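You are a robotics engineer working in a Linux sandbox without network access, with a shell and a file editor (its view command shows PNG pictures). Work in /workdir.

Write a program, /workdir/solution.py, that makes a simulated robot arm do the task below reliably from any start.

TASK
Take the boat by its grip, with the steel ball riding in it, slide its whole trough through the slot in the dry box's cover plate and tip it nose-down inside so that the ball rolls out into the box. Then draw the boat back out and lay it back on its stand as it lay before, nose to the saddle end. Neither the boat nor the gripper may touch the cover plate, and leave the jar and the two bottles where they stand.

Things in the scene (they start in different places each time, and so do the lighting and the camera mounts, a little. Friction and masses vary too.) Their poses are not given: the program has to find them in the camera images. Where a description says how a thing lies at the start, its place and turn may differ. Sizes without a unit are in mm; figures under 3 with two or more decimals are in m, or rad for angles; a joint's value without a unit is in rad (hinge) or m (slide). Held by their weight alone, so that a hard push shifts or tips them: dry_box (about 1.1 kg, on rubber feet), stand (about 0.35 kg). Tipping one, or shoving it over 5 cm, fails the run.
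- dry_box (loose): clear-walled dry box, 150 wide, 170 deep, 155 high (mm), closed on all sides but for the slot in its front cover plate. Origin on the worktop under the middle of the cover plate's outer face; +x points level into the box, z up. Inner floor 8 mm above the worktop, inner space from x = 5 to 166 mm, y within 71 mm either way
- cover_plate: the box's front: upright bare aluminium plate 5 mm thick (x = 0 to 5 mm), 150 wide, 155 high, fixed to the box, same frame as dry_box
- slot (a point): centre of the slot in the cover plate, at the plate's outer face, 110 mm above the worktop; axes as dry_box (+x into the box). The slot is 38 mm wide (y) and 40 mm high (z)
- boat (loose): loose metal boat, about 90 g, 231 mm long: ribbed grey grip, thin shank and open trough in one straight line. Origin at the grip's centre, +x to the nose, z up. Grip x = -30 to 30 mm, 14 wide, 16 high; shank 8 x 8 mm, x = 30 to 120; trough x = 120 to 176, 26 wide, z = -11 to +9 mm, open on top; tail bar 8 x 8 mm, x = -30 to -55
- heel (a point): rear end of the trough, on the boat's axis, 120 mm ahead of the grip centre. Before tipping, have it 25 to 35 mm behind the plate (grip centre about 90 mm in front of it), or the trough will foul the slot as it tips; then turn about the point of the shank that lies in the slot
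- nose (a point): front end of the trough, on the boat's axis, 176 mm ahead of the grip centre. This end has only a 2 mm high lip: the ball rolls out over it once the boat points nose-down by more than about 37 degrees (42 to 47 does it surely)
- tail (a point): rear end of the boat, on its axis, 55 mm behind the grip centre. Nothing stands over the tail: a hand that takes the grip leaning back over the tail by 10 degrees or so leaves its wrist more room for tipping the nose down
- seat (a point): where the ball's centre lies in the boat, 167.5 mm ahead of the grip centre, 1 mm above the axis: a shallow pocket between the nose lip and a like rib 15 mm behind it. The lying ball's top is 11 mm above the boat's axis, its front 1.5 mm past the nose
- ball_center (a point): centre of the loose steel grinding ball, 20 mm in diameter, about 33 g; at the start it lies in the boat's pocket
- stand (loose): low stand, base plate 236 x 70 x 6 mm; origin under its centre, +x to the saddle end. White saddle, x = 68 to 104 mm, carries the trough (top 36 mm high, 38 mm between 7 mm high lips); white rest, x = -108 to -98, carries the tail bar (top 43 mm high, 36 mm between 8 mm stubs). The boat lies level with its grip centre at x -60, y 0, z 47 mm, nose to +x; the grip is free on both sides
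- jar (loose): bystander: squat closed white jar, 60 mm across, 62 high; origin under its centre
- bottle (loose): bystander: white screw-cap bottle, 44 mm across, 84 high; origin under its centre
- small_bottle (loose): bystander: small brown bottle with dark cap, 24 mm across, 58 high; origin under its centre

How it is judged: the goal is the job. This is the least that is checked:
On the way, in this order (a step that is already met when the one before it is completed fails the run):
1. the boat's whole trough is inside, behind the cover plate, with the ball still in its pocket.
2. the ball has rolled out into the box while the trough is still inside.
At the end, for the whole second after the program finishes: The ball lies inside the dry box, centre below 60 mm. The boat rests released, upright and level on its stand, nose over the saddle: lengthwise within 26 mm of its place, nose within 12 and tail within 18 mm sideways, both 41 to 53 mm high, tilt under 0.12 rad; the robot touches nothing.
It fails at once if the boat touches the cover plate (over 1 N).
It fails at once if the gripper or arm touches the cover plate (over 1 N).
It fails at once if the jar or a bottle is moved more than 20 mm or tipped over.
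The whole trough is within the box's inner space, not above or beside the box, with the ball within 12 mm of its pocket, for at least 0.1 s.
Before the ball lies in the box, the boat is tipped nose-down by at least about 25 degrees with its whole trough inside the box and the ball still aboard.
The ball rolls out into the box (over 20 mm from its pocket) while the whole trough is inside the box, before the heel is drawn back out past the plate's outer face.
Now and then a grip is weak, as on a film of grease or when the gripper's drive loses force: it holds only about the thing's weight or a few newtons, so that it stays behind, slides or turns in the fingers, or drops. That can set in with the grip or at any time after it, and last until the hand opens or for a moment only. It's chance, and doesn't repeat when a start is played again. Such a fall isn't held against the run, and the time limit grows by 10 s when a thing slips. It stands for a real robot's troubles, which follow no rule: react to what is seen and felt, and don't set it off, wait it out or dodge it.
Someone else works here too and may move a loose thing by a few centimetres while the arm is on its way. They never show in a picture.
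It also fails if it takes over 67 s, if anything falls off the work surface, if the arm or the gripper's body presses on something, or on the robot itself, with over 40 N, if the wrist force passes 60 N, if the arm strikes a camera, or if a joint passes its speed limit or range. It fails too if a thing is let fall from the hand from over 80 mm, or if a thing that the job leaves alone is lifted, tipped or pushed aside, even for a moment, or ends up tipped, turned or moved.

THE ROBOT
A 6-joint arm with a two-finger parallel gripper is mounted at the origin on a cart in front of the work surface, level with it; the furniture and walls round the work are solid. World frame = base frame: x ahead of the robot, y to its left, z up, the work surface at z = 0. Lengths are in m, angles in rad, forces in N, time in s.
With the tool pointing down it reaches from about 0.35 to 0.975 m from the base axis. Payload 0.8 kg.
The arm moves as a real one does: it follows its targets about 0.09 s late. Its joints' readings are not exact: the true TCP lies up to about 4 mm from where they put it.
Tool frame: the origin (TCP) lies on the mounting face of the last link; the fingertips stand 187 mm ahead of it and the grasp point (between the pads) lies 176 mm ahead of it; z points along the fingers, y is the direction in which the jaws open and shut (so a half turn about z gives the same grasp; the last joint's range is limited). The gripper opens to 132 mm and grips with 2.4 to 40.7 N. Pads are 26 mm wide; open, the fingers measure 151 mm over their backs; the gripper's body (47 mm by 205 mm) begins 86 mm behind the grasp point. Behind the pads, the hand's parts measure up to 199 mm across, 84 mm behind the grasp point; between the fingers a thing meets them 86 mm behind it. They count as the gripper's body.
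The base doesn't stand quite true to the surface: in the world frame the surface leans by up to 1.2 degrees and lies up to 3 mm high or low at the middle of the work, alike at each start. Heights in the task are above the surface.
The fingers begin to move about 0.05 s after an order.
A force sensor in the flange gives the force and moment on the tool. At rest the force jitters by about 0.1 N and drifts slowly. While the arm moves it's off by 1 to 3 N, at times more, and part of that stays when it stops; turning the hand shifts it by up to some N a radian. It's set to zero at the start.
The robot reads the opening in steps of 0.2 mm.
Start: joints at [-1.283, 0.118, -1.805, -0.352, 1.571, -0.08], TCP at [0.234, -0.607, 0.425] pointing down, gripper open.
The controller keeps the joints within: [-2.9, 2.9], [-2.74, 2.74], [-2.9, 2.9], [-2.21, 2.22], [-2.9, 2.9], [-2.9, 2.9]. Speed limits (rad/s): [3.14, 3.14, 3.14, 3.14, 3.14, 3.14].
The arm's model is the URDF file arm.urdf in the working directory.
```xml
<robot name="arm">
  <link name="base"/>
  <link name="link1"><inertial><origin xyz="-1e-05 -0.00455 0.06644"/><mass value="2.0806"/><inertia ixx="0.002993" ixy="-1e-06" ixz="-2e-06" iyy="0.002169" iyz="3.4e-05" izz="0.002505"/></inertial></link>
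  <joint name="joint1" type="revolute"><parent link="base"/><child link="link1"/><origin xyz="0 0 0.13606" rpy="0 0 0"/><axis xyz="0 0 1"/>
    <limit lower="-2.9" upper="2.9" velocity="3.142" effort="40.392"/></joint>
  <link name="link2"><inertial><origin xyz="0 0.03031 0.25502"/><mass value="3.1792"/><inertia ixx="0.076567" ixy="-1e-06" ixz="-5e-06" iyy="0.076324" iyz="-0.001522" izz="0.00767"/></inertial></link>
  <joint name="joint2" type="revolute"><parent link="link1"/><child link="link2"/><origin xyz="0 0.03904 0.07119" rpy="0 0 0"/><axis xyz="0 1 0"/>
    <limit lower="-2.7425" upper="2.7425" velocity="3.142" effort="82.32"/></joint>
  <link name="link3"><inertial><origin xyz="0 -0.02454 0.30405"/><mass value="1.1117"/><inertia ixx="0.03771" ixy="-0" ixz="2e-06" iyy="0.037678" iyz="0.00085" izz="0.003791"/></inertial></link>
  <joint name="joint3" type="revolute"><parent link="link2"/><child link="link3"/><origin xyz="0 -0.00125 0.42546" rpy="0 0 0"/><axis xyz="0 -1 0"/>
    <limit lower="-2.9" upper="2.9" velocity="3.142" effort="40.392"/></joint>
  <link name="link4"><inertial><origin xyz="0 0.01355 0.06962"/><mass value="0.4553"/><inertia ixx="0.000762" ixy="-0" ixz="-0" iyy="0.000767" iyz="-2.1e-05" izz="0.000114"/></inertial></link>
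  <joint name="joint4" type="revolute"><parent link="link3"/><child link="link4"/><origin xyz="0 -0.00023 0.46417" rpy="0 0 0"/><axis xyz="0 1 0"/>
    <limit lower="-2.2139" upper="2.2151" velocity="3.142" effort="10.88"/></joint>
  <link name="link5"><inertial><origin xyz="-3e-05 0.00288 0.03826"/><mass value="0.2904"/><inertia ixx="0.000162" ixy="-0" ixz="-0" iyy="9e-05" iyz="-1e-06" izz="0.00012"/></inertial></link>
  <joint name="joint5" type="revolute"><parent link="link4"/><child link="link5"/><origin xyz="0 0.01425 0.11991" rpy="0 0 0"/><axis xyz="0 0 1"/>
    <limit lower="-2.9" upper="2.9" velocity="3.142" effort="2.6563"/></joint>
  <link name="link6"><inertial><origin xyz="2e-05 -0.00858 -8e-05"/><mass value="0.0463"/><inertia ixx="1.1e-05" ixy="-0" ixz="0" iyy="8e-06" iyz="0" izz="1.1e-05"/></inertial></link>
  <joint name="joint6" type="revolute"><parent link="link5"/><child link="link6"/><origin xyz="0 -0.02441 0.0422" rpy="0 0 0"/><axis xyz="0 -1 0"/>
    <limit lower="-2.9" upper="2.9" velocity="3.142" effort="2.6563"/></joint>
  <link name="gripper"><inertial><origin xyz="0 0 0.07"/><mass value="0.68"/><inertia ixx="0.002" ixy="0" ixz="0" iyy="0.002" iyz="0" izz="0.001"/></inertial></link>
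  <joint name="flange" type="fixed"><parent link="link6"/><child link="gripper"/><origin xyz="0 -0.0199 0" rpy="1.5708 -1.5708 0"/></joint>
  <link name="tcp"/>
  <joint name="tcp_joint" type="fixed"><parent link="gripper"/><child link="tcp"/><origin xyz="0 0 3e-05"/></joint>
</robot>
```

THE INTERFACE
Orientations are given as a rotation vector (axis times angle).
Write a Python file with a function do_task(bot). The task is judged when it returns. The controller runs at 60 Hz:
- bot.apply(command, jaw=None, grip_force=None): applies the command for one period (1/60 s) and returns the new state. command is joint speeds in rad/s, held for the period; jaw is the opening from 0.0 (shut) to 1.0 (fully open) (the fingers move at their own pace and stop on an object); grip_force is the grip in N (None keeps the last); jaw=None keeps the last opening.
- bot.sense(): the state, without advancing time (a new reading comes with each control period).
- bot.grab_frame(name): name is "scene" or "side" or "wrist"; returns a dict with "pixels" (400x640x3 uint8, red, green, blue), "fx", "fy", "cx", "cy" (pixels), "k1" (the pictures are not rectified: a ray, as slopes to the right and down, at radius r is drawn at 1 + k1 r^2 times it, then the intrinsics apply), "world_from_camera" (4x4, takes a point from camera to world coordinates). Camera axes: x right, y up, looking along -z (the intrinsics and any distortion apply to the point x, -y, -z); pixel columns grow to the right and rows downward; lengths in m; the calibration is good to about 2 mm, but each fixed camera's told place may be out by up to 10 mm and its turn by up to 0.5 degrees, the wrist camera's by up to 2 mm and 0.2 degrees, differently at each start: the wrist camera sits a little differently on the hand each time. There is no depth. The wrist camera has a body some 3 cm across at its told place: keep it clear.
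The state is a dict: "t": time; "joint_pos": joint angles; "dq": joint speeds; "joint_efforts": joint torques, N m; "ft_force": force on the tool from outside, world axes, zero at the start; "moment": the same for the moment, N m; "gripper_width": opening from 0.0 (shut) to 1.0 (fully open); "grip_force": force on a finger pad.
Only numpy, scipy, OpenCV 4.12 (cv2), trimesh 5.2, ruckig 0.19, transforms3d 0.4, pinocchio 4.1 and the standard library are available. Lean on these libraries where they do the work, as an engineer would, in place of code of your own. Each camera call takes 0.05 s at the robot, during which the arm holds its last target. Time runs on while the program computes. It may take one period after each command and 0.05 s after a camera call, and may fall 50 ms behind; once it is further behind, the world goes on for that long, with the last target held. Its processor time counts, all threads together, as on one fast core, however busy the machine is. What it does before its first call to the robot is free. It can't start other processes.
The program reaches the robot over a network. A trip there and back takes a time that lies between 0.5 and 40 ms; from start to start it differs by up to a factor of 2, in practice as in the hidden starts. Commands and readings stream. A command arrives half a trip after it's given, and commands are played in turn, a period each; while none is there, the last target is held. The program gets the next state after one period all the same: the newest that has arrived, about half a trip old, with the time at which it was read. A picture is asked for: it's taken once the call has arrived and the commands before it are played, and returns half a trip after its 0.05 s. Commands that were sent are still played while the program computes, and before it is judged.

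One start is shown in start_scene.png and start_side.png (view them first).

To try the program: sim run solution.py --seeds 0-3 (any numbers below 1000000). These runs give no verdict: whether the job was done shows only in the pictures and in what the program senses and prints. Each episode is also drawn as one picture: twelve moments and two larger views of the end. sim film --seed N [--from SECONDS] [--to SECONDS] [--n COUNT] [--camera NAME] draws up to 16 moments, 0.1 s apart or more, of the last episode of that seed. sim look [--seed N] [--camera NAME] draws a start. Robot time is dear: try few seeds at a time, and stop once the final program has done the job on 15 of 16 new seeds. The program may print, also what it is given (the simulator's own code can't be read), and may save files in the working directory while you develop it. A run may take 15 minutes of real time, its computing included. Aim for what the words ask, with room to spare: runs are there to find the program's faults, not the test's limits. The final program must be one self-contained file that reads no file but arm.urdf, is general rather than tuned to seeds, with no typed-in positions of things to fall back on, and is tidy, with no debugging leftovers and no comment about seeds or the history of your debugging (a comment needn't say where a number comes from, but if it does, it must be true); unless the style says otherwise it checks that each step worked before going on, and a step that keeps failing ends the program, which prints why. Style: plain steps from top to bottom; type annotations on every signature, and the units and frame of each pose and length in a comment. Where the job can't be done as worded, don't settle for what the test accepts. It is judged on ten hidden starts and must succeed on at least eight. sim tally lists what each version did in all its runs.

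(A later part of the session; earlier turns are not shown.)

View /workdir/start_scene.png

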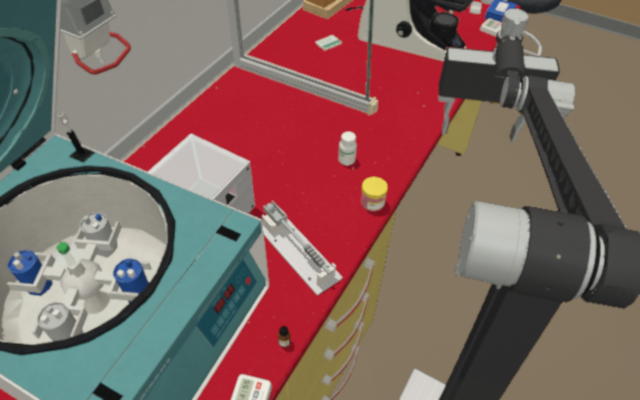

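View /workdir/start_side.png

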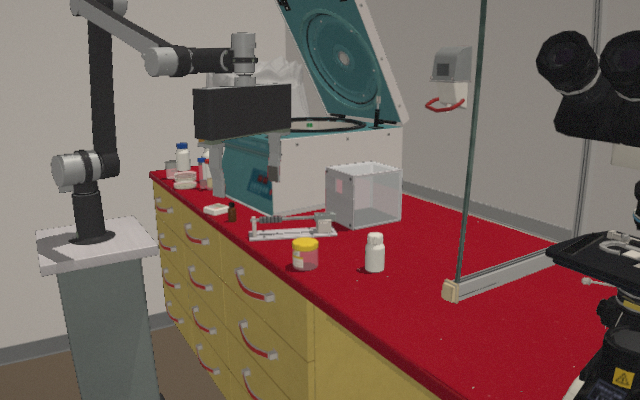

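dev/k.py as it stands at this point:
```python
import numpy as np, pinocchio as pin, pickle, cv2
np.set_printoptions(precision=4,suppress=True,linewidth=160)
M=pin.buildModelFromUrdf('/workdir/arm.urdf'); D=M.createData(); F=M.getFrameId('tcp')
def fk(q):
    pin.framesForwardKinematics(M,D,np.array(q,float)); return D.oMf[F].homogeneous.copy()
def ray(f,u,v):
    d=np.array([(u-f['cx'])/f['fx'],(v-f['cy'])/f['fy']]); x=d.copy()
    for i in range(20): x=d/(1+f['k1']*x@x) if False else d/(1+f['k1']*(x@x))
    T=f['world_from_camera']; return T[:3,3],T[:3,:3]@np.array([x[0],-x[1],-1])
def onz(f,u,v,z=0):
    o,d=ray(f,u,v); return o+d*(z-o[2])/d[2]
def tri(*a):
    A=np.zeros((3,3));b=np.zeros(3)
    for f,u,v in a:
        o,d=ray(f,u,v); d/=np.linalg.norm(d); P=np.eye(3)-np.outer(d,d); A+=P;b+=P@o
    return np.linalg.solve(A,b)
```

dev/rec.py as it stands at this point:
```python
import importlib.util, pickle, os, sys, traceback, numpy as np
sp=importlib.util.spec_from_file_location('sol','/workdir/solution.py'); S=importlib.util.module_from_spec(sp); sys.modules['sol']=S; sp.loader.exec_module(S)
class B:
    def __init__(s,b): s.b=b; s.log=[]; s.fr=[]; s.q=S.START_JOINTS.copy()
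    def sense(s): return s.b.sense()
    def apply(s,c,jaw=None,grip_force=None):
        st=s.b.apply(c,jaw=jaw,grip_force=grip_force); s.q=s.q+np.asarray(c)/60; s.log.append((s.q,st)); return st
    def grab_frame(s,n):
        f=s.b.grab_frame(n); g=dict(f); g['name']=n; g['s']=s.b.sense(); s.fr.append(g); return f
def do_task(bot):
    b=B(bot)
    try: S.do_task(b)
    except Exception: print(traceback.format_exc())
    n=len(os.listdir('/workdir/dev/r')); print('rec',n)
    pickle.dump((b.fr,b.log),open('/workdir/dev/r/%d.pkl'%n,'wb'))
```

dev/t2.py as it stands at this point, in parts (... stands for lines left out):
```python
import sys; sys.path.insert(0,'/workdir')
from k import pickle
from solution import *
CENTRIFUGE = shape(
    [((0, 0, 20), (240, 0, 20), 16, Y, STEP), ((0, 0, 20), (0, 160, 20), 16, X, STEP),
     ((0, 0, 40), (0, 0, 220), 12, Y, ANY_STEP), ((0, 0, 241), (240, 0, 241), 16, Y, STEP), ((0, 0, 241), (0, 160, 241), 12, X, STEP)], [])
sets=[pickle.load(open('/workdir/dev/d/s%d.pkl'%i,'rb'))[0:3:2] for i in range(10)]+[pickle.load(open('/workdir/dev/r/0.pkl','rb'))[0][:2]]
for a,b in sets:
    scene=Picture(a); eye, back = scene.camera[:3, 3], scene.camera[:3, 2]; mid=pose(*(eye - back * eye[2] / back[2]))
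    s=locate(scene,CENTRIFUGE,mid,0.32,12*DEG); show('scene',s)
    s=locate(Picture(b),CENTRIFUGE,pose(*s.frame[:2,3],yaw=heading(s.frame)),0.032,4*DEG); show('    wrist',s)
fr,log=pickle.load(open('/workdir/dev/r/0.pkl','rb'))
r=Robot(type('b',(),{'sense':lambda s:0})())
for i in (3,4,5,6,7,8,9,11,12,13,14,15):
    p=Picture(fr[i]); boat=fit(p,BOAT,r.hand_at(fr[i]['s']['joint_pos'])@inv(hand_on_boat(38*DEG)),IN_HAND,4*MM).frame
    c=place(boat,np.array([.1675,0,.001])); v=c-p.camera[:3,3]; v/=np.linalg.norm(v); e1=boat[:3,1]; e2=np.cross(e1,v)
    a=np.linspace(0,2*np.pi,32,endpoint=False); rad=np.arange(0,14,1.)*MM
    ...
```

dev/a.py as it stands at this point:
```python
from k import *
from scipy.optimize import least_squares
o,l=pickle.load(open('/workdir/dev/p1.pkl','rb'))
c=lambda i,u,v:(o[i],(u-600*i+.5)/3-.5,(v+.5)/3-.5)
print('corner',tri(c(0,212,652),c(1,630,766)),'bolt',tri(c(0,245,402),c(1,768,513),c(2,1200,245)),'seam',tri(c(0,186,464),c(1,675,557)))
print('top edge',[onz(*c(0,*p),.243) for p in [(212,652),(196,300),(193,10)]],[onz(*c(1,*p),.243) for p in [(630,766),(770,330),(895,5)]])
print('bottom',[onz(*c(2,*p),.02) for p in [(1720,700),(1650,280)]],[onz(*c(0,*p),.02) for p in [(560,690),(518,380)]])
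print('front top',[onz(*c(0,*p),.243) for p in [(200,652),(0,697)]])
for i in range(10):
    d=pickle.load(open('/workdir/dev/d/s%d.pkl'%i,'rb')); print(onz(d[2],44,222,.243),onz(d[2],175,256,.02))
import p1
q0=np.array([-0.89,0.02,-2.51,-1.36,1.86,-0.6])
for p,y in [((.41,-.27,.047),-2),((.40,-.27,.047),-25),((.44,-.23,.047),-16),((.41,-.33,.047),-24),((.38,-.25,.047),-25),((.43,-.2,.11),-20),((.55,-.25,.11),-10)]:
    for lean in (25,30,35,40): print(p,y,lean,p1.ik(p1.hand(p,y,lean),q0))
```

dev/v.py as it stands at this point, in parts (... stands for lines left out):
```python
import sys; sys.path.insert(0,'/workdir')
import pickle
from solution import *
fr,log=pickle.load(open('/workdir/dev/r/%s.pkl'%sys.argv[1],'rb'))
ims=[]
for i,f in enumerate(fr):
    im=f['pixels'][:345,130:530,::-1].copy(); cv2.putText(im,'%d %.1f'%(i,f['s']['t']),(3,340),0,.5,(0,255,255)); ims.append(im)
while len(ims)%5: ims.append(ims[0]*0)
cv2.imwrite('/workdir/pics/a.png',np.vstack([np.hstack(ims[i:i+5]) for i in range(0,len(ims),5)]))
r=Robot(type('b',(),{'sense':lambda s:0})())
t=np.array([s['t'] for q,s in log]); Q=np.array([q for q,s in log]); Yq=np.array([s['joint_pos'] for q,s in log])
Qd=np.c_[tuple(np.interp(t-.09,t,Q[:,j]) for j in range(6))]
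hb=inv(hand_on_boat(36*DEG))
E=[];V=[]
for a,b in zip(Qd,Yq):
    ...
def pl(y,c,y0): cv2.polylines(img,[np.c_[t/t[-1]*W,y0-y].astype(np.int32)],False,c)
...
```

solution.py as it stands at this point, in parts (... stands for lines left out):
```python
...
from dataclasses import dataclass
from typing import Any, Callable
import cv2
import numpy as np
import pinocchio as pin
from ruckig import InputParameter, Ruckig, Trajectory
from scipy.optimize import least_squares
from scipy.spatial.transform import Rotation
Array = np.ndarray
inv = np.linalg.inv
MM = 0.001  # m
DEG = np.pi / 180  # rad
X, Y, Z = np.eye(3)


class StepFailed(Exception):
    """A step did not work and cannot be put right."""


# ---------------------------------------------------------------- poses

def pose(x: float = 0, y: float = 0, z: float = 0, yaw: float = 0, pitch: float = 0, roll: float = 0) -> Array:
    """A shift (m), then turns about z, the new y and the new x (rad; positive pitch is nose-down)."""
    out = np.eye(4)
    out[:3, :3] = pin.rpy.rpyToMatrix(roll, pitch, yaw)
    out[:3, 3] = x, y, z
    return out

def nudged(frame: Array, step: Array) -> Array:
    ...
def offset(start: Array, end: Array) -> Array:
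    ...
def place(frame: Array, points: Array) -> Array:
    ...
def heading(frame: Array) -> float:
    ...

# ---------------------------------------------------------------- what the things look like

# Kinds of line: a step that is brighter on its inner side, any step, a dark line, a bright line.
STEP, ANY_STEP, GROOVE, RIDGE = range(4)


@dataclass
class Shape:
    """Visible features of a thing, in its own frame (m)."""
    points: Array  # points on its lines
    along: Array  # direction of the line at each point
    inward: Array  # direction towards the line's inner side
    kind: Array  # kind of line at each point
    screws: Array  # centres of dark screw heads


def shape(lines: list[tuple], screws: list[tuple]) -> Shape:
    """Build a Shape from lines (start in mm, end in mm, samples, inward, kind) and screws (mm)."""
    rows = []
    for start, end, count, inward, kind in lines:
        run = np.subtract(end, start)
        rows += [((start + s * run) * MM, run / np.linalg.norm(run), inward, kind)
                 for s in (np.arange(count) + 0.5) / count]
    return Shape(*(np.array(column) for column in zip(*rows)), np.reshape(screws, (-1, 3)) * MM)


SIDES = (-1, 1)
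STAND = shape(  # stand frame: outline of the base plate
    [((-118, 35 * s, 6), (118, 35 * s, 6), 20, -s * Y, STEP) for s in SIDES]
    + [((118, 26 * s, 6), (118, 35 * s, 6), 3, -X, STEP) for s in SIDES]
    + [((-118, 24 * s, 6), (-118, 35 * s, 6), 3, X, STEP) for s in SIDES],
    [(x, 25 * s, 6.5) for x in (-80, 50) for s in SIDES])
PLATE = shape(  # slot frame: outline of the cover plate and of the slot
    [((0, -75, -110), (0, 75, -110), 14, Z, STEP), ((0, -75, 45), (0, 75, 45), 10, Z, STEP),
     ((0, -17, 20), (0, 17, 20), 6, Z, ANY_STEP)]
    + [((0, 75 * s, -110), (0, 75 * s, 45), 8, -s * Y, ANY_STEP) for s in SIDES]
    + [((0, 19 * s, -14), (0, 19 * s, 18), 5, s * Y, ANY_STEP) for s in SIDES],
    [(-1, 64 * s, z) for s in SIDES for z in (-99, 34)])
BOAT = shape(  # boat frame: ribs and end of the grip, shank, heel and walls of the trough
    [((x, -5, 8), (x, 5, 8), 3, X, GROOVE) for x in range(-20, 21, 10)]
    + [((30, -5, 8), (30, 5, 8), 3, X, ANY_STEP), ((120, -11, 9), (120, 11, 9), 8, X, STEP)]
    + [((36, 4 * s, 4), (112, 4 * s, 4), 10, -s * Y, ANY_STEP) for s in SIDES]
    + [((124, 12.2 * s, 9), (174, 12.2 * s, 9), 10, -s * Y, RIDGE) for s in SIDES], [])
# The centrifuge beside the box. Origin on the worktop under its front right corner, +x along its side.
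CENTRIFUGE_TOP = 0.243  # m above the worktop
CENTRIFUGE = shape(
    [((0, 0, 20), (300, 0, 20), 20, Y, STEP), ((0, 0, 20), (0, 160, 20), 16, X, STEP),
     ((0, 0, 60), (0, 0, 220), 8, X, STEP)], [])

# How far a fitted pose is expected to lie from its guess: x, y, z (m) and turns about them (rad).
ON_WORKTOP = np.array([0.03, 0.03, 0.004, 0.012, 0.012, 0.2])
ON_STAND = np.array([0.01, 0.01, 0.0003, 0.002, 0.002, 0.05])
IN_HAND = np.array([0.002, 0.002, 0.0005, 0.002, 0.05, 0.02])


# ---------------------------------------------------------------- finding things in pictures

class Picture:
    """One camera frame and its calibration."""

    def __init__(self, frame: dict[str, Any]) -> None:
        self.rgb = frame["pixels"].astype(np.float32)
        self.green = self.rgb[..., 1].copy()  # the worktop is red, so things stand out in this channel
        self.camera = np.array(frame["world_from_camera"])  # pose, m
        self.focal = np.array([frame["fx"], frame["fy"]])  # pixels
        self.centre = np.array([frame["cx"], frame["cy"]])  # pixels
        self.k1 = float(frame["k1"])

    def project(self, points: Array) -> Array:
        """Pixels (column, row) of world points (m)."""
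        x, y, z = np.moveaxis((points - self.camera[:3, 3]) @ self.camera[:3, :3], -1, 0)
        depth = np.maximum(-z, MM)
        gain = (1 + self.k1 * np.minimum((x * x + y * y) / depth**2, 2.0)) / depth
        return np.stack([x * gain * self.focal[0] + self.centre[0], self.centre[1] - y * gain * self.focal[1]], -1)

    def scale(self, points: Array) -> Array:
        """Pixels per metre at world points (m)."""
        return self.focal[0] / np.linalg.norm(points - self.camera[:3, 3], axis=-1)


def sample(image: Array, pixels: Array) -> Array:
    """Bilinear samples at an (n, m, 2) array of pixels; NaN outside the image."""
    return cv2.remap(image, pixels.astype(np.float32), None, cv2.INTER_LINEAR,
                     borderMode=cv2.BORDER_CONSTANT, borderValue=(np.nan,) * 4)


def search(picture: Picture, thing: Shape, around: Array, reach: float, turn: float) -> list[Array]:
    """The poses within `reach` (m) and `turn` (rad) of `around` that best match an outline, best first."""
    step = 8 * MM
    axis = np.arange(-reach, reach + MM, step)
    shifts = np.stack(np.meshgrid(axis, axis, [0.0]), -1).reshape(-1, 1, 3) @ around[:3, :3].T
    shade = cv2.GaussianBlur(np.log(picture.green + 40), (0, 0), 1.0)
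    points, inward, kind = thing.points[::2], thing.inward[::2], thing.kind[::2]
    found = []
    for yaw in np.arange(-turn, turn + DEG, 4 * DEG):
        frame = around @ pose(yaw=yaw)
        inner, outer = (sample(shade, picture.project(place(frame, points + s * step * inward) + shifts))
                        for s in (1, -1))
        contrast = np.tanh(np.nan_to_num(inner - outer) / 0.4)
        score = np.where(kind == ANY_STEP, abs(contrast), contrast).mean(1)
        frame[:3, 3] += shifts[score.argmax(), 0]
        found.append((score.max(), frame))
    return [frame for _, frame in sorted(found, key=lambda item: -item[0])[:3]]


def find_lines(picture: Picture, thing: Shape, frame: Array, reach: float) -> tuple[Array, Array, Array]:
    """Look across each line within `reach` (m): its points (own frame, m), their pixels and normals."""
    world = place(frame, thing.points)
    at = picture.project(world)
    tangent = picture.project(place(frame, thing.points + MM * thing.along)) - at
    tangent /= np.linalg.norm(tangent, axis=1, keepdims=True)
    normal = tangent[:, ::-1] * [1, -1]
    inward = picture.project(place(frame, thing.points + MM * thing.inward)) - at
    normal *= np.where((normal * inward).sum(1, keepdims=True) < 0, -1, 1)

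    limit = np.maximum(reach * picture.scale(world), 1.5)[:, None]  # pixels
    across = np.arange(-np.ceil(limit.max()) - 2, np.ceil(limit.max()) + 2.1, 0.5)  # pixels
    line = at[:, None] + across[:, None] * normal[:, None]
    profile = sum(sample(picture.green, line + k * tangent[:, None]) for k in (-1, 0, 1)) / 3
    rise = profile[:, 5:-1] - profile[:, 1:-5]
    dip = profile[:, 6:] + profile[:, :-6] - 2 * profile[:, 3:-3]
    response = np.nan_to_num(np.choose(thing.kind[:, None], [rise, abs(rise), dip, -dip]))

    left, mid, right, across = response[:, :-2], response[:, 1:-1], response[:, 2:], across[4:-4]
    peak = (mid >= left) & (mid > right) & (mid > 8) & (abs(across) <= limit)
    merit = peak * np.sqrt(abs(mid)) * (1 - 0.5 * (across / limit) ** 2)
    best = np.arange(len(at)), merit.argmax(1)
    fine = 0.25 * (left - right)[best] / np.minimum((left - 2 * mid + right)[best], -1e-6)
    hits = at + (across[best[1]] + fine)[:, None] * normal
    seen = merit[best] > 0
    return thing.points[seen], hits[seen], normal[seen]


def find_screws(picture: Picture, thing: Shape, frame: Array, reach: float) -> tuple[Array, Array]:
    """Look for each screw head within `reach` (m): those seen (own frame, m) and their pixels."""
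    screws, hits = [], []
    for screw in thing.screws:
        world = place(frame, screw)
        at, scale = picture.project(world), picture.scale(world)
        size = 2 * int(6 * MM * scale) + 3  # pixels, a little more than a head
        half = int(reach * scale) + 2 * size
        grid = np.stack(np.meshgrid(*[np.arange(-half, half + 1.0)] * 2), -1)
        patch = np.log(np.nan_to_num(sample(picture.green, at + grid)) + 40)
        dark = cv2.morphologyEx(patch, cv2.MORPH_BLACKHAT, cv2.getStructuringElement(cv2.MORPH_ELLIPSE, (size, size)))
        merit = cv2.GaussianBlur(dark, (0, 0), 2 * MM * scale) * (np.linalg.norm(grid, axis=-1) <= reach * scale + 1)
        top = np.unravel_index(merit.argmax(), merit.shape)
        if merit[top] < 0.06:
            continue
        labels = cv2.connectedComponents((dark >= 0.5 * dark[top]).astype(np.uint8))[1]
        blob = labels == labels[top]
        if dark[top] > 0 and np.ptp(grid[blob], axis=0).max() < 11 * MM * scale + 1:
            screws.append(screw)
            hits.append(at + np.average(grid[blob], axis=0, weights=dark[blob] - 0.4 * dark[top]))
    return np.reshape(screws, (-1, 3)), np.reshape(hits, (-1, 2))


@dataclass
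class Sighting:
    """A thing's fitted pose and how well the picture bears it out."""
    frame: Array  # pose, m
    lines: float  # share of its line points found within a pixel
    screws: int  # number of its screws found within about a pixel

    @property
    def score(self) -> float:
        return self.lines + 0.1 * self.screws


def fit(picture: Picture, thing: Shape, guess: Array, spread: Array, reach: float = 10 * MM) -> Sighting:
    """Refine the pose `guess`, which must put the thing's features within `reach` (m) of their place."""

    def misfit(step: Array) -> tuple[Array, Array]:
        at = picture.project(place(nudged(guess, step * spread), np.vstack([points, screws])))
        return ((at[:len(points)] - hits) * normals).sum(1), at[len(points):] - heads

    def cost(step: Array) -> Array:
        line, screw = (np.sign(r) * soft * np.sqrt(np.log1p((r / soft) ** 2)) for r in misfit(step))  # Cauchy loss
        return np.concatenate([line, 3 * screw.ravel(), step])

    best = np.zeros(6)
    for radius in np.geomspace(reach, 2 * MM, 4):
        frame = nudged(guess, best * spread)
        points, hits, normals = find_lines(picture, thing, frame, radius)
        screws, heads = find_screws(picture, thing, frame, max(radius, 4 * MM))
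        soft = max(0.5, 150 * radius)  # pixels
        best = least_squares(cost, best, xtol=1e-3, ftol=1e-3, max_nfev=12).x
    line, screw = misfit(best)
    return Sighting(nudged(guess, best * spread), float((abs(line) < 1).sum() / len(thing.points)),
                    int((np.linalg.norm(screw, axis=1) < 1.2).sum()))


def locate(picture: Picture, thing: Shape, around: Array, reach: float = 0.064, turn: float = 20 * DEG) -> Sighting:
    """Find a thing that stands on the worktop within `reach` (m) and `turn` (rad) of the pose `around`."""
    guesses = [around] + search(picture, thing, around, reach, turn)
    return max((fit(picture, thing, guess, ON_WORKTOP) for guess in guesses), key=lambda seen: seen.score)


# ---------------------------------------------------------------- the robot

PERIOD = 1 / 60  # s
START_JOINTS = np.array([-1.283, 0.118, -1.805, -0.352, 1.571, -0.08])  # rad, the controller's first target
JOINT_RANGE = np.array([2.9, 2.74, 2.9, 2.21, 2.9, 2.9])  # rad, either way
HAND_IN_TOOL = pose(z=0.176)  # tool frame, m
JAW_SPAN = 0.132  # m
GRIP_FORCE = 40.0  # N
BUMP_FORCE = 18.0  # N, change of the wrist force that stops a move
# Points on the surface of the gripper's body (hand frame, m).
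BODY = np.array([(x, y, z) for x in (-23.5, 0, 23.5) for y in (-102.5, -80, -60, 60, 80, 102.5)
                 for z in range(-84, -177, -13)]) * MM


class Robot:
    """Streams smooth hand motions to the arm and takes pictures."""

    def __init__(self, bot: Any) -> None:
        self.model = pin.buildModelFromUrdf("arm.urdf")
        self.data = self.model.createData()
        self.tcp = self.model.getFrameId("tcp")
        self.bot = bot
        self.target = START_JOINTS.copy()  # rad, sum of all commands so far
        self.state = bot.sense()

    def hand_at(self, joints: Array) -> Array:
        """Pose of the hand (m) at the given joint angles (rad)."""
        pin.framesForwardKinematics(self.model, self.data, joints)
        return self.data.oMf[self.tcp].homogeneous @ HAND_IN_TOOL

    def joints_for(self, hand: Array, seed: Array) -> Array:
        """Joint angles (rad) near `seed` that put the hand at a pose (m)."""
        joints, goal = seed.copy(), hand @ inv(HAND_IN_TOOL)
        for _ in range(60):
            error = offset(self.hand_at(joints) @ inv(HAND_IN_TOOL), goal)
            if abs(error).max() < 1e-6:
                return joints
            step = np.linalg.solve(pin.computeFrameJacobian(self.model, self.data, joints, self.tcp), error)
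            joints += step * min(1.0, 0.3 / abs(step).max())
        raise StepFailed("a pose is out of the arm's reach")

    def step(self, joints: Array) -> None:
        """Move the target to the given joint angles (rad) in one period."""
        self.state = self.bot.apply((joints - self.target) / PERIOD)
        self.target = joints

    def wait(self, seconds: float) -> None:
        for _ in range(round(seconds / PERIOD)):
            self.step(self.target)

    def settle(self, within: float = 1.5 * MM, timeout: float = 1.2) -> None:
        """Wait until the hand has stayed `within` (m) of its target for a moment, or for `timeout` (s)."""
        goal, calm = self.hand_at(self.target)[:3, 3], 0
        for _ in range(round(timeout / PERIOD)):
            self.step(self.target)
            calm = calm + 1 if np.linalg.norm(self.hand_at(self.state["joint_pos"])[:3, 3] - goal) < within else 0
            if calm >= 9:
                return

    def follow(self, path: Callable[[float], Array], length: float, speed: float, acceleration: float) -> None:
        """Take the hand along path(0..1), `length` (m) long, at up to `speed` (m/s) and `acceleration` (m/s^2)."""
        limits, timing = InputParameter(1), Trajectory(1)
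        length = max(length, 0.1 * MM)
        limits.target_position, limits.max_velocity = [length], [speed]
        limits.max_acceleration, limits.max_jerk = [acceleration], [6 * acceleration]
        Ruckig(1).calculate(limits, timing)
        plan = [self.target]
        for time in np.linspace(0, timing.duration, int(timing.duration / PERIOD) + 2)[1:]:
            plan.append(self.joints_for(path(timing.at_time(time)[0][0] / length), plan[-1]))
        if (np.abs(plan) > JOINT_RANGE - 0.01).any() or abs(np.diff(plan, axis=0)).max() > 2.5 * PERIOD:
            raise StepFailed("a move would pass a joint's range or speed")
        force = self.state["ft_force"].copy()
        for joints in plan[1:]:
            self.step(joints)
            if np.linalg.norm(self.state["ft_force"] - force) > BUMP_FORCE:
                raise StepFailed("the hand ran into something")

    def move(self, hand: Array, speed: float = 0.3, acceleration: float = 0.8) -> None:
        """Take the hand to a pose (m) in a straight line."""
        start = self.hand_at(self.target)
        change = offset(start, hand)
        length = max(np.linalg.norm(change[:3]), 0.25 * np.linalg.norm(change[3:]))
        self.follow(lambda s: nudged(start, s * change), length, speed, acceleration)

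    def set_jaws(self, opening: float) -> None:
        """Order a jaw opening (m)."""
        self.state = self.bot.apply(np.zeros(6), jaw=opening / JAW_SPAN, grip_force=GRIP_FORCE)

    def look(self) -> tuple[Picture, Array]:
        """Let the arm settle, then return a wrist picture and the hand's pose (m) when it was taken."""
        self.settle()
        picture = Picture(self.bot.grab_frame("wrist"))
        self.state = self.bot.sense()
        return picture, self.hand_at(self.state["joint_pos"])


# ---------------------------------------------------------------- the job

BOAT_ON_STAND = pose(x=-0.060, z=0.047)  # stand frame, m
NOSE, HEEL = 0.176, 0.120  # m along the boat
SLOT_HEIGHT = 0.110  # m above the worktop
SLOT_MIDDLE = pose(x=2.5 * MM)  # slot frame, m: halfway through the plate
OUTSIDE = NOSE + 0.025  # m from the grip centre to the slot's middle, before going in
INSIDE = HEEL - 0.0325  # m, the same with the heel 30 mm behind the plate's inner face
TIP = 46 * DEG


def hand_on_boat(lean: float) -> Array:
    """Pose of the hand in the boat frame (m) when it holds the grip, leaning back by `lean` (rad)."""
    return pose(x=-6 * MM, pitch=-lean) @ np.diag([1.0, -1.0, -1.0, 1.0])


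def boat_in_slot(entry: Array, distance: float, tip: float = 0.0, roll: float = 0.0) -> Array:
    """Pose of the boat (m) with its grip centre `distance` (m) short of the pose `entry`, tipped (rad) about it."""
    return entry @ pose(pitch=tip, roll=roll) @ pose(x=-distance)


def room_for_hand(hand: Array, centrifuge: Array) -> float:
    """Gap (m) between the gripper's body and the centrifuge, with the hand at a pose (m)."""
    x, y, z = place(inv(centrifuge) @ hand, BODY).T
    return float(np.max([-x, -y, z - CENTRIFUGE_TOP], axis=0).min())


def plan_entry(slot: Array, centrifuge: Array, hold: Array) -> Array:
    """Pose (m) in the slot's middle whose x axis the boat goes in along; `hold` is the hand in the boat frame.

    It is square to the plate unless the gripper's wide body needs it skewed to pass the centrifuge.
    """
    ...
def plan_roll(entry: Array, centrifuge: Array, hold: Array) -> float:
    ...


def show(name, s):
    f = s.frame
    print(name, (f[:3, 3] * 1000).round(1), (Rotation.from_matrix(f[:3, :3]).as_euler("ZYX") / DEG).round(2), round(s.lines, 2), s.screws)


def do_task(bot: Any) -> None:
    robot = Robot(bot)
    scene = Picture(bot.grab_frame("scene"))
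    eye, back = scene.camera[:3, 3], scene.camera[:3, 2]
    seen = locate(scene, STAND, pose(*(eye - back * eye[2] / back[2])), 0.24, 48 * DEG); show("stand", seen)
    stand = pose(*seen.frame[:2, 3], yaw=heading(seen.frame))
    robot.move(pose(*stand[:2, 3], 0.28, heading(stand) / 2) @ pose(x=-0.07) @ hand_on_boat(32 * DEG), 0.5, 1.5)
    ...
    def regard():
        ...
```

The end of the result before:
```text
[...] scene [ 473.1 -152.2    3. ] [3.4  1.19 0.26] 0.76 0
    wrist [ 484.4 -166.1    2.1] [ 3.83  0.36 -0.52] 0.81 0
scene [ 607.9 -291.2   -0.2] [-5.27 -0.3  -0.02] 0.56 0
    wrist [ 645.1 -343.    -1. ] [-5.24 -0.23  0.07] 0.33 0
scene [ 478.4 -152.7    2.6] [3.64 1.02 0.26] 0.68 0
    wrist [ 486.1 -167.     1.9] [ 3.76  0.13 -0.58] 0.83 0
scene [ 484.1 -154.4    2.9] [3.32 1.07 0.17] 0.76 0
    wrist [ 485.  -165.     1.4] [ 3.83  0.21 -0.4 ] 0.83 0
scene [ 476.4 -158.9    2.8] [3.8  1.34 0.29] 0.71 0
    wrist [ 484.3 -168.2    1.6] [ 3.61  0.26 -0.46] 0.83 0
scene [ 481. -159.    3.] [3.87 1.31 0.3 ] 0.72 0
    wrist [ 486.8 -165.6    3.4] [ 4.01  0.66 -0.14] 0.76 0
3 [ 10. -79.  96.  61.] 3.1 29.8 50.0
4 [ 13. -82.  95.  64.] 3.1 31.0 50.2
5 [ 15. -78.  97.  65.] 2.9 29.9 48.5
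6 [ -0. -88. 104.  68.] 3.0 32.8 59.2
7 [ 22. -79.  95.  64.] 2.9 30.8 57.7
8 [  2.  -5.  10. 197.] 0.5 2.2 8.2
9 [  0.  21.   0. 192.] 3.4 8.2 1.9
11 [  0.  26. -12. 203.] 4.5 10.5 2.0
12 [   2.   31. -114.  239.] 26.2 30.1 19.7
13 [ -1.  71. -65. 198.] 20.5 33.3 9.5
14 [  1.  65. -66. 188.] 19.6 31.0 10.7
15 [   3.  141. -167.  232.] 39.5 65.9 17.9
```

```bash
cd /workdir/dev; cat > t2.py <<'E'
import sys; sys.path.insert(0,'/workdir')
from k import pickle
import solution as S
from solution import *
src=open('/workdir/solution.py').read()
C3=CENTRIFUGE
C5 = shape(
    [((0, 0, 20), (300, 0, 20), 24, Y, STEP), ((0, 0, 20), (0, 160, 20), 16, X, STEP),
     ((0, 0, 60), (0, 0, 220), 8, X, STEP), ((0, 0, 241), (240, 0, 241), 8, Y, STEP)], [])
sets=[pickle.load(open('/workdir/dev/d/s%d.pkl'%i,'rb'))[0:3:2] for i in range(10)]+[pickle.load(open('/workdir/dev/r/0.pkl','rb'))[0][:2]]+[(0,pickle.load(open('/workdir/dev/p1.pkl','rb'))[0][0])]
for k in ('0.4','0.9'):
  ns={}; exec(src.replace('/ 0.4)','/ %s)'%k).replace('        found.append','        global LAST; LAST=found\n        found.append'),ns)
  for C in (C3,C5):
    print(k,len(C.points))
    for a,b in sets:
        s=ns['locate'](Picture(b),C,pose(.5,-.15),0.16,12*DEG); show('    wrist %.2f'%max(f[0] for f in ns['LAST']),s)
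E
python3 t2.py; python3 -c "
import pickle,cv2
cv2.imwrite('/workdir/pics/a.png',pickle.load(open('/workdir/dev/r/0.pkl','rb'))[0][1]['pixels'][...,::-1])"
```

View /workdir/pics/a.png

```text
0.4 44
    wrist 0.85 [ 485.  -166.3   -0. ] [ 3.63  0.09 -0.05] 0.95 0
    wrist 0.89 [ 485.3 -164.4   -0.1] [3.81 0.18 0.  ] 1.0 0
    wrist 0.86 [ 486. -166.   -0.] [3.83 0.14 0.04] 0.95 0
    wrist 0.76 [ 487.9 -165.9    0. ] [3.72 0.07 0.02] 0.84 0
    wrist 0.71 [ 484.7 -164.9    0. ] [ 3.82  0.14 -0.01] 0.86 0
    wrist 0.84 [ 484.7 -165.1   -0. ] [ 3.83  0.19 -0.03] 0.98 0
    wrist 0.80 [ 485.6 -164.9   -0. ] [ 3.6   0.11 -0.03] 0.93 0
    wrist 0.86 [ 486.3 -166.1   -0. ] [ 3.74  0.   -0.11] 1.0 0
    wrist 0.90 [ 485.1 -164.2   -0.1] [ 3.78  0.16 -0.08] 1.0 0
    wrist 0.85 [ 484.5 -167.6   -0. ] [ 3.62  0.13 -0.08] 1.0 0
    wrist 0.70 [588.1 -18.1   0. ] [ 3.68  0.03 -0.16] 0.8 0
    wrist 0.73 [ 485.8 -164.1   -0. ] [ 4.07  0.13 -0.05] 0.8 0
0.4 56
    wrist 0.84 [ 484.7 -167.2    1.9] [ 3.63  0.2  -0.4 ] 0.96 0
    wrist 0.85 [ 484.9 -165.7    2.6] [ 3.79  0.32 -0.48] 1.0 0
    wrist 0.83 [ 485.8 -166.9    1.9] [ 3.85  0.24 -0.34] 0.98 0
    wrist 0.74 [ 487.5 -166.9    2.3] [ 3.7   0.24 -0.4 ] 0.86 0
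    wrist 0.70 [ 484.3 -166.     2.6] [ 3.83  0.31 -0.49] 0.88 0
    wrist 0.83 [ 484.3 -166.2    2.4] [ 3.83  0.38 -0.47] 0.98 0
    wrist 0.79 [ 485.4 -166.     2.2] [ 3.63  0.27 -0.48] 0.96 0
    wrist 0.83 [ 486.  -167.2    2.3] [ 3.74  0.15 -0.55] 1.0 0
    wrist 0.82 [ 484.9 -165.1    1.7] [ 3.81  0.24 -0.37] 1.0 0
    wrist 0.83 [ 484.2 -168.2    1.7] [ 3.6   0.26 -0.42] 1.0 0
    wrist 0.67 [ 486.4 -164.9    1. ] [ 3.7   0.02 -0.25] 0.77 0
    wrist 0.65 [ 485.4 -164.8    1.8] [ 3.94  0.35 -0.54] 0.82 0
0.9 44
    wrist 0.75 [ 485.  -166.3    0. ] [ 3.63  0.09 -0.05] 0.95 0
    wrist 0.80 [ 485.3 -164.5    0. ] [3.81 0.18 0.  ] 1.0 0
    wrist 0.76 [ 485.9 -166.     0. ] [3.82 0.15 0.03] 0.95 0
    wrist 0.69 [ 487.9 -165.9    0. ] [3.72 0.07 0.02] 0.84 0
    wrist 0.64 [ 484.7 -164.9    0. ] [ 3.82  0.14 -0.01] 0.86 0
    wrist 0.75 [ 484.6 -165.1    0. ] [ 3.83  0.19 -0.03] 0.98 0
    wrist 0.73 [ 485.6 -164.9    0. ] [ 3.6   0.12 -0.03] 0.93 0
    wrist 0.68 [ 486.3 -166.1    0. ] [ 3.74  0.01 -0.11] 1.0 0
    wrist 0.80 [ 485.1 -164.3    0. ] [ 3.78  0.16 -0.08] 1.0 0
    wrist 0.77 [ 484.5 -167.6   -0. ] [ 3.62  0.12 -0.08] 1.0 0
    wrist 0.56 [ 486.5 -164.4    0. ] [ 3.67 -0.06  0.01] 0.73 0
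    wrist 0.60 [ 485.8 -164.2   -0. ] [ 4.08  0.12 -0.05] 0.82 0
0.9 56
    wrist 0.71 [ 484.7 -167.2    1.9] [ 3.63  0.21 -0.4 ] 0.96 0
    wrist 0.73 [ 484.9 -165.7    2.7] [ 3.79  0.32 -0.48] 1.0 0
    wrist 0.71 [ 485.7 -166.9    1.9] [ 3.85  0.24 -0.34] 0.98 0
    wrist 0.64 [ 487.5 -166.9    2.3] [ 3.7   0.24 -0.4 ] 0.86 0
    wrist 0.60 [ 484.3 -166.     2.7] [ 3.83  0.31 -0.49] 0.88 0
    wrist 0.71 [ 484.3 -166.2    2.5] [ 3.83  0.39 -0.47] 0.98 0
    wrist 0.68 [ 485.4 -166.     2.3] [ 3.63  0.28 -0.47] 0.96 0
    wrist 0.63 [ 486.  -167.2    2.3] [ 3.74  0.15 -0.55] 1.0 0
    wrist 0.72 [ 484.9 -165.1    1.7] [ 3.81  0.24 -0.37] 1.0 0
    wrist 0.71 [ 484.2 -168.2    1.7] [ 3.6   0.26 -0.42] 1.0 0
    wrist 0.54 [ 486.4 -164.9    1. ] [ 3.7   0.02 -0.25] 0.77 0
    wrist 0.54 [ 485.4 -164.8    1.8] [ 3.94  0.35 -0.54] 0.82 0
```

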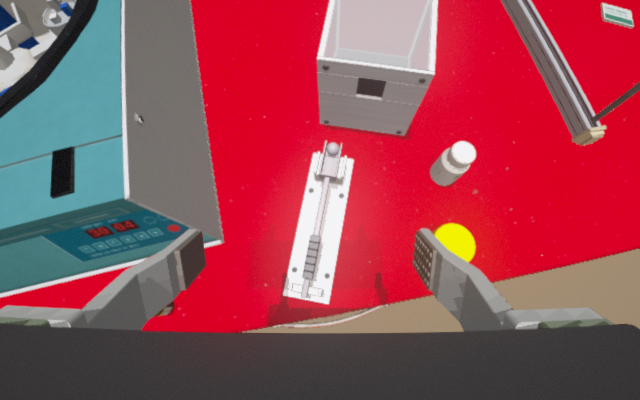

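```bash
cd /workdir; python3 - <<'E'
s=open('solution.py').read()
def rep(a,b):
    global s
    assert a in s,a
    s=s.replace(a,b)
rep('''    [((0, 0, 20), (300, 0, 20), 20, Y, STEP), ((0, 0, 20), (0, 160, 20), 16, X, STEP),
     ((0, 0, 60), (0, 0, 220), 8, X, STEP)], [])''','''    [((0, 0, 20), (300, 0, 20), 24, Y, STEP), ((0, 0, 20), (0, 160, 20), 16, X, STEP),
     ((0, 0, 60), (0, 0, 220), 8, X, STEP), ((0, 0, 241), (240, 0, 241), 8, Y, STEP)], [])''')
rep('/ 0.4)','/ 0.8)')
rep('''    + [((36, 4 * s, 4)''','''    + [((12, 7 * s, 8), (28, 7 * s, 8), 3, -s * Y, ANY_STEP) for s in SIDES]
    + [((36, 4 * s, 4)''')
rep('''ON_STAND = np''','''SHIFTED = np.array([0.03, 0.03, 0.0002, 0.001, 0.001, 0.2])
ON_STAND = np''')
rep('''def locate(picture: Picture, thing: Shape, around: Array, reach: float = 0.064, turn: float = 20 * DEG) -> Sighting:''',
'''def locate(picture: Picture, thing: Shape, around: Array, spread: Array = ON_WORKTOP,
           reach: float = 0.072, turn: float = 20 * DEG) -> Sighting:''')
rep('guess, ON_WORKTOP) for','guess, spread) for')
rep('''# ---------------------------------------------------------------- the robot
''','''def ball_at(picture: Picture, centre: Array) -> bool:
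    """Whether the picture is shaded like the ball around a world point (m)."""
    view = centre - picture.camera[:3, 3]
    right = np.cross(view, picture.camera[:3, 1])
    axes = np.array([axis / np.linalg.norm(axis) for axis in (right, np.cross(right, view))])
    disc = np.array([(x, y) for x in range(-7, 8) for y in range(-7, 8) if x * x + y * y < 50]) * MM
    green = np.nan_to_num(sample(picture.green, picture.project(centre + disc @ axes)[None])[0])
    normals = np.c_[disc, np.sqrt(BALL_RADIUS**2 - (disc * disc).sum(1))] / BALL_RADIUS
    basis = np.c_[normals, np.ones(len(disc))]
    light = np.linalg.lstsq(basis, green, rcond=None)[0]
    print("  ball", light.round(), np.std(green - basis @ light).round(1), green.std().round(1))
    return bool(light[2] > 20 and np.std(green - basis @ light) < 0.35 * green.std())


# ---------------------------------------------------------------- the robot
''')
rep('''# The centrifuge beside''','''BALL_RADIUS = 0.010  # m
# The centrifuge beside''')
rep('''class StepFailed(Exception):
    """A step did not work and cannot be put right."""
''','''class StepFailed(Exception):
    """A step did not work and cannot be put right."""


class Slipped(Exception):
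    """The boat has moved in the fingers or left them."""
''')
s=s[:s.index('def do_task')]+'''@dataclass
class Cell:
    """Where things were last seen (poses, m)."""
    stand: Array
    slot: Array
    centrifuge: Array


def trusted(seen: Sighting, name: str) -> Array:
    """The pose (m) of a sighting, if the picture bears it out."""
    show(name, seen)
    if seen.score < 0.6:
        raise StepFailed(f"cannot find the {name}")
    return seen.frame


def apart(one: Array, other: Array, points: Array) -> float:
    """Furthest that any of a thing's points (own frame, m) differs between two of its poses (m)."""
    return float(np.linalg.norm(place(one, points) - place(other, points), axis=1).max())


def survey(robot: Robot) -> Cell:
    """Find the stand with the scene camera, then the slot and the centrifuge with the wrist camera above it."""
    scene = Picture(robot.bot.grab_frame("scene"))
    eye, back = scene.camera[:3, 3], scene.camera[:3, 2]
    middle = pose(*(eye - back * eye[2] / back[2]))  # where the camera's axis meets the worktop
    rough = trusted(locate(scene, STAND, middle, reach=0.24, turn=48 * DEG), "stand")
    x, y = rough[:2, 3]
    robot.set_jaws(0.010)
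    robot.move(pose(x - 0.07, y, 0.28, heading(rough) / 2) @ hand_on_boat(36 * DEG), 0.5, 1.5)
    picture, _ = robot.look()
    slot = locate(picture, PLATE, pose(x + 0.18, y, SLOT_HEIGHT), reach=0.2, turn=40 * DEG)
    centrifuge = locate(picture, CENTRIFUGE, pose(x, y + 0.16), reach=0.16, turn=12 * DEG)
    return Cell(pose(x, y, yaw=heading(rough)), trusted(slot, "cover plate"), trusted(centrifuge, "centrifuge"))


def choose_grasp(robot: Robot, boat: Array) -> Array:
    """The hand's pose in the boat frame (m), leaning back as far as the wrist allows so the camera sees ahead."""
    for lean in np.arange(38, 19, -1) * DEG:
        if abs(robot.joints_for(boat @ hand_on_boat(lean), robot.target)[3]) < JOINT_RANGE[3] - 0.15:
            print("lean", lean / DEG)
            return hand_on_boat(lean)
    raise StepFailed("the boat lies where the wrist cannot take it")


def view_boat(robot: Robot, cell: Cell) -> Array:
    """Hover over the stand with the jaws open, update its pose and return the boat's pose (m)."""
    robot.set_jaws(0.100)
    for _ in range(4):
        expected = cell.stand
        robot.move(expected @ BOAT_ON_STAND @ HOVER @ hand_on_boat(34 * DEG))
        picture, _ = robot.look()
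        cell.stand = trusted(locate(picture, STAND, pose(*expected[:2, 3], yaw=heading(expected))), "stand")
        if apart(cell.stand, expected, STAND.screws) < 0.025:
            return trusted(fit(picture, BOAT, cell.stand @ BOAT_ON_STAND, ON_STAND, 5 * MM), "boat")
    raise StepFailed("the stand does not stay put")


def check_hold(robot: Robot, hold: Array) -> tuple[Picture, Array]:
    """Look at the held boat; return the picture and the hand's pose in the boat frame (m), unless it has slipped."""
    picture, hand = robot.look()
    seen = fit(picture, BOAT, hand @ inv(hold), IN_HAND, 4 * MM)
    print("  hold t=%.1f" % robot.state["t"], round(seen.lines, 2), round(apart(seen.frame, hand @ inv(hold), BOAT.points) / MM, 1))
    if seen.lines < 0.6 or apart(seen.frame, hand @ inv(hold), BOAT.points) > 4 * MM:
        raise Slipped
    return picture, inv(seen.frame) @ hand


def pick_up(robot: Robot, cell: Cell) -> Array:
    """Take the boat by its grip and lift it off the stand; return the hand's pose in the boat frame (m)."""
    for _ in range(3):
        boat = view_boat(robot, cell)
        hold = choose_grasp(robot, boat)
        robot.set_jaws(0.060)
        robot.move(boat @ hold, 0.15, 0.5)
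        picture, _ = robot.look()
        seen = fit(picture, BOAT, boat, ON_STAND, 4 * MM)
        if seen.lines > 0.6 and apart(seen.frame, boat, BOAT.points) < 3 * MM:
            break
        robot.move(boat @ HOVER @ hold, 0.15, 0.5)
    else:
        raise StepFailed("the boat is not between the fingers")
    robot.set_jaws(0.0)
    robot.wait(0.5)
    if abs(robot.state["gripper_width"] * JAW_SPAN - 0.014) > 0.003:
        raise Slipped
    robot.move(boat @ pose(z=0.015) @ hold, 0.04, 0.2)
    _, hold = check_hold(robot, hold)
    robot.move(boat @ CLEAR_OF_STAND @ hold, 0.15, 0.5)
    return hold


def line_up(robot: Robot, cell: Cell, hold: Array) -> tuple[Array, Array]:
    """Bring the nose in front of the slot; return the entry pose and the hand's pose in the boat frame (m)."""
    for _ in range(4):
        expected = cell.slot
        entry = plan_entry(cell.slot, cell.centrifuge, hold)
        robot.move(boat_in_slot(entry, OUTSIDE + 0.02) @ pose(z=0.055) @ hold, 0.2, 0.5)
        picture, hold = check_hold(robot, hold)
        cell.slot = trusted(locate(picture, PLATE, expected), "cover plate")
        if apart(cell.slot, expected, PLATE.screws) > 0.010:
            continue
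        entry = plan_entry(cell.slot, cell.centrifuge, hold)
        robot.move(boat_in_slot(entry, OUTSIDE) @ hold, 0.1, 0.3)
        picture, _ = check_hold(robot, hold)
        ball_at(picture, place(robot.hand_at(robot.target) @ inv(hold), SEAT))
        seen = fit(picture, PLATE, cell.slot, SHIFTED, 4 * MM); show("check", seen)
        if seen.screws and seen.lines > 0.35 and apart(seen.frame, cell.slot, np.zeros((1, 3))) < 2 * MM:
            return entry, hold
    raise StepFailed("cannot line the boat up with the slot")


def pour(robot: Robot, cell: Cell, entry: Array, hold: Array, tip: float) -> bool:
    """Slide the trough in, tip it by `tip` (rad), level it and draw it out; return whether the ball has gone."""
    roll = plan_roll(entry, cell.centrifuge, hold)
    robot.move(boat_in_slot(entry, INSIDE) @ hold, 0.04, 0.1)
    picture, _ = check_hold(robot, hold)
    seen = fit(picture, PLATE, cell.slot, ON_WORKTOP, 4 * MM); seen.frame = inv(cell.slot) @ seen.frame; show("inside", seen)
    robot.move(boat_in_slot(entry, INSIDE, 0, roll) @ hold, 0.1, 0.25)
    robot.follow(lambda s: boat_in_slot(entry, INSIDE, s * tip, roll) @ hold, 0.25 * tip, 0.1, 0.2)
    robot.wait(0.8)
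    robot.follow(lambda s: boat_in_slot(entry, INSIDE, (1 - s) * tip, roll) @ hold, 0.25 * tip, 0.1, 0.2)
    robot.move(boat_in_slot(entry, INSIDE) @ hold, 0.1, 0.25)
    check_hold(robot, hold)
    robot.move(boat_in_slot(entry, OUTSIDE) @ hold, 0.04, 0.1)
    picture, _ = check_hold(robot, hold)
    return not ball_at(picture, place(robot.hand_at(robot.target) @ inv(hold), SEAT))


def lay_down(robot: Robot, cell: Cell, hold: Array) -> None:
    """Lay the boat on its stand and let go."""
    for _ in range(4):
        expected = cell.stand
        robot.move(expected @ BOAT_ON_STAND @ CLEAR_OF_STAND @ hold, 0.2, 0.5)
        picture, hold = check_hold(robot, hold)
        cell.stand = trusted(locate(picture, STAND, expected, SHIFTED), "stand")
        if apart(cell.stand, expected, STAND.screws) < 0.010:
            break
    else:
        raise StepFailed("the stand does not stay put")
    boat = cell.stand @ BOAT_ON_STAND
    robot.move(boat @ pose(z=0.015) @ hold, 0.1, 0.4)
    check_hold(robot, hold)
    robot.move(boat @ hold, 0.03, 0.2)
    robot.settle()
    robot.set_jaws(0.060)
    robot.wait(0.4)
    robot.move(boat @ HOVER @ hold, 0.15, 0.5)


def do_task(bot: Any) -> None:
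    robot = Robot(bot)
    try:
        cell = survey(robot)
        hold = pick_up(robot, cell)
        entry, hold = line_up(robot, cell, hold)
        print("gone", pour(robot, cell, entry, hold, TIP))
        lay_down(robot, cell, hold)
        boat = view_boat(robot, cell); show("final", Sighting(inv(cell.stand) @ boat, 0, 0))
    except (StepFailed, Slipped) as e:
        print("STOP", repr(e), robot.state["t"])
        for n in ("wrist", "side", "scene"): bot.grab_frame(n)
        robot.wait(0.5)
'''
rep('''NOSE, HEEL =''','''HOVER = pose(x=-0.015, z=0.070)  # boat frame, m: from where the open hand looks at the boat
CLEAR_OF_STAND = pose(x=-0.020, z=0.050)  # boat frame, m: the held boat above its place
SEAT = np.array([0.1675, 0, 0.001])  # boat frame, m
NOSE, HEEL =''')
open('solution.py','w').write(s)
E
sim run dev/rec.py --seeds 5-8
```

```text
seed 5: ran (33.65 s, 1.18 s of it while the program computed)
  peaks (forces smoothed over 0.04 s; joint_speed as a share of its limit): {'wrist_N': 1.95, 'joint_speed': 0.38}
  printed:
    stand [ 4.672e+02 -3.434e+02  3.000e-01] [-24.32   0.4   -0.44] 0.81 4
    cover plate [ 633.6 -261.5  105.7] [-15.82   0.07  -0.73] 0.73 4
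    centrifuge [ 486.6 -165.9    1.6] [ 3.68  0.25 -0.36] 0.84 0
    stand [ 461.2 -346.7    1. ] [-24.71   0.57  -0.03] 0.9 4
    boat [ 404.6 -318.2   48.7] [-24.63   0.54  -0.03] 0.89 0
    lean 38.0
      hold t=7.2 0.83 2.4
    skew 22.0
      hold t=9.7 0.97 0.5
    cover plate [ 634.1 -261.4  107. ] [-15.7    0.07  -0.51] 0.64 4
    skew 22.0
      hold t=11.1 0.97 0.5
      ball [ -5. 112. 107.  58.] 4.0 39.8
    check [ 634.1 -261.4  107. ] [-15.8    0.06  -0.48] 0.54 2
    roll 4.0
      hold t=14.7 0.82 0.7
    inside [-2.2 -0.2  0.5] [-0.19 -0.14 -0.12] 0.54 4
      hold t=22.5 0.76 2.2
      hold t=26.1 0.99 0.9
      ball [  16.  -28. -179.  307.] 38.5 42.5
    gone True
      hold t=27.7 0.88 0.8
    stand [ 460.6 -346.4    1.1] [-24.66   0.56  -0.03] 0.79 2
      hold t=28.9 0.85 0.5
    stand [ 4.614e+02 -3.467e+02  4.000e-01] [-2.474e+01  5.200e-01  2.000e-02] 0.9 4
    boat [ 407.5 -322.9   48. ] [-2.417e+01  4.900e-01  2.000e-02] 0.93 0
    final [-59.4  -0.9  47.1] [ 0.57 -0.03 -0.  ] 0 0
    rec 3
seed 6: ran (34.33 s, 1.17 s of it while the program computed)
  peaks (forces smoothed over 0.04 s; joint_speed as a share of its limit): {'wrist_N': 2.24, 'joint_speed': 0.38}
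  printed:
    stand [ 5.081e+02 -2.258e+02  5.000e-01] [-16.81   0.26  -0.1 ] 0.6 2
    cover plate [ 649.2 -257.9  107. ] [-13.61   0.15  -0.27] 0.96 4
    centrifuge [ 4.851e+02 -1.639e+02 -1.000e-01] [ 3.66 -0.23 -0.34] 0.98 0
    stand [ 497.7 -232.     1.4] [-16.4    0.68  -0.03] 0.88 4
    boat [ 438.9 -216.7   49.2] [-16.06   0.65  -0.03] 0.92 0
    lean 36.0
      hold t=7.3 0.88 2.0
    skew 20.0
      hold t=9.7 0.92 0.4
    cover plate [ 650.1 -257.3  107.1] [-13.61   0.11  -0.5 ] 0.52 4
    skew 20.0
      hold t=11.0 0.88 0.4
      ball [-11.  97.  59.  90.] 3.0 34.1
    check [ 650.2 -257.1  107.2] [-13.69   0.11  -0.48] 0.46 2
    roll 4.0
      hold t=14.7 0.81 1.4
    inside [-1.6 -0.2  1.7] [-0.37  0.31 -0.06] 0.82 2
      hold t=22.5 0.82 2.2
      hold t=26.1 0.88 0.9
      ball [   6.  -62. -116.  248.] 23.2 32.9
    gone True
      hold t=27.9 0.89 0.9
    stand [ 497.1 -231.9    1.4] [-16.31   0.68  -0.03] 0.81 2
      hold t=29.2 0.85 1.0
    stand [ 497.9 -232.1    1.1] [-16.4    0.63   0.06] 0.88 4
    boat [ 441.5 -215.3   48.9] [-16.24   0.6    0.06] 0.89 0
    final [-59.4   0.2  47.1] [ 0.15 -0.03  0.  ] 0 0
    rec 2
seed 7: ran (31.88 s, 1.21 s of it while the program computed)
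  peaks (forces smoothed over 0.04 s; joint_speed as a share of its limit): {'wrist_N': 2.16, 'joint_speed': 0.37}
  printed:
    stand [ 456.6 -285.5   -0.7] [-2.7   0.5  -0.34] 0.75 2
    cover plate [ 631.7 -303.8  106.5] [-16.73   0.09  -0.62] 0.79 4
    centrifuge [ 483.6 -164.7    1.2] [ 3.76  0.18 -0.38] 0.88 0
    stand [ 4.675e+02 -2.962e+02  2.000e-01] [-2.42  0.69 -0.09] 0.98 4
    boat [ 407.5 -293.6   48. ] [-2.57  0.66 -0.1 ] 0.93 0
    lean 38.0
      hold t=7.2 0.99 1.1
    skew 10.0
      hold t=9.3 0.89 0.5
    cover plate [ 631.9 -303.   107.5] [-1.685e+01  1.000e-02 -6.800e-01] 0.61 4
    skew 10.0
      hold t=11.0 0.96 0.5
      ball [-5. 98. 79. 78.] 2.8 34.6
    check [ 632.2 -302.6  107.5] [-1.677e+01  1.000e-02 -6.700e-01] 0.43 2
    roll 0.0
      hold t=14.6 0.79 0.5
    inside [-1.7  0.1  0.3] [-0.01 -0.03  0.12] 0.54 4
      hold t=21.3 0.81 0.5
      hold t=24.9 0.94 0.5
      ball [  4. -51. -93. 225.] 27.0 33.1
    gone True
      hold t=25.9 0.94 0.8
    stand [ 4.667e+02 -2.961e+02  2.000e-01] [-2.2   0.69 -0.09] 0.85 2
      hold t=27.1 0.97 0.3
    stand [ 4.675e+02 -2.961e+02 -4.000e-01] [-2.39  0.72 -0.07] 0.88 4
    boat [ 408.5 -294.    47.4] [-2.02  0.69 -0.06] 0.9 0
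    final [-59.7  -0.4  47.1] [ 0.37 -0.03  0.  ] 0 0
    rec 1
seed 8: ran (32.58 s, 1.2 s of it while the program computed)
  peaks (forces smoothed over 0.04 s; joint_speed as a share of its limit): {'wrist_N': 3.06, 'joint_speed': 0.36}; upsets: ['dry_box was moved 16 mm at 12.1 s']
  printed:
    stand [ 5.189e+02 -2.403e+02  2.000e-01] [-15.71   0.27  -0.28] 0.6 3
    cover plate [ 662.7 -285.5  106.8] [-5.62  0.09 -0.43] 0.93 4
    centrifuge [ 4.856e+02 -1.631e+02  4.000e-01] [ 3.47  0.02 -0.29] 0.89 0
    stand [ 5.078e+02 -2.376e+02 -2.000e-01] [-15.38   0.63   0.14] 0.88 4
    boat [ 447.1 -220.    47.6] [-15.87   0.61   0.13] 0.97 0
    lean 37.0
      hold t=7.3 0.9 1.7
    skew 5.0
      hold t=9.6 0.93 0.3
    cover plate [ 663.1 -285.   107.2] [-5.74  0.11 -0.53] 0.61 4
    skew 5.0
      hold t=11.0 0.97 0.4
      ball [-17. 107. 112.  68.] 4.3 38.6
    check [ 663.3 -284.7  107.3] [-5.67  0.11 -0.51] 0.5 2
    roll 0.0
      hold t=14.6 0.74 0.8
    inside [2.5 3.6 2.8] [3.8  0.02 0.09] 0.12 1
      hold t=21.3 0.71 3.3
      hold t=24.9 0.94 2.9
      ball [  -2. -161. -145.  206.] 36.5 67.4
    gone True
      hold t=26.7 0.93 2.9
    stand [ 5.075e+02 -2.376e+02 -2.000e-01] [-15.11   0.63   0.14] 0.73 2
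      hold t=27.8 0.86 0.3
    stand [ 5.078e+02 -2.377e+02 -1.000e-01] [-15.36   0.66  -0.03] 0.88 4
    boat [ 451.4 -221.9   47.6] [-15.15   0.64  -0.03] 0.93 0
    final [-59.1   0.2  47.1] [ 0.21 -0.02  0.  ] 0 0
    rec 4
seed 5 drawn, picture: /workdir/pics/film_17_5.png
seed 6 drawn, picture: /workdir/pics/film_17_6.png
seed 7 drawn, picture: /workdir/pics/film_17_7.png
seed 8 drawn, picture: /workdir/pics/film_17_8.png
4 run
```

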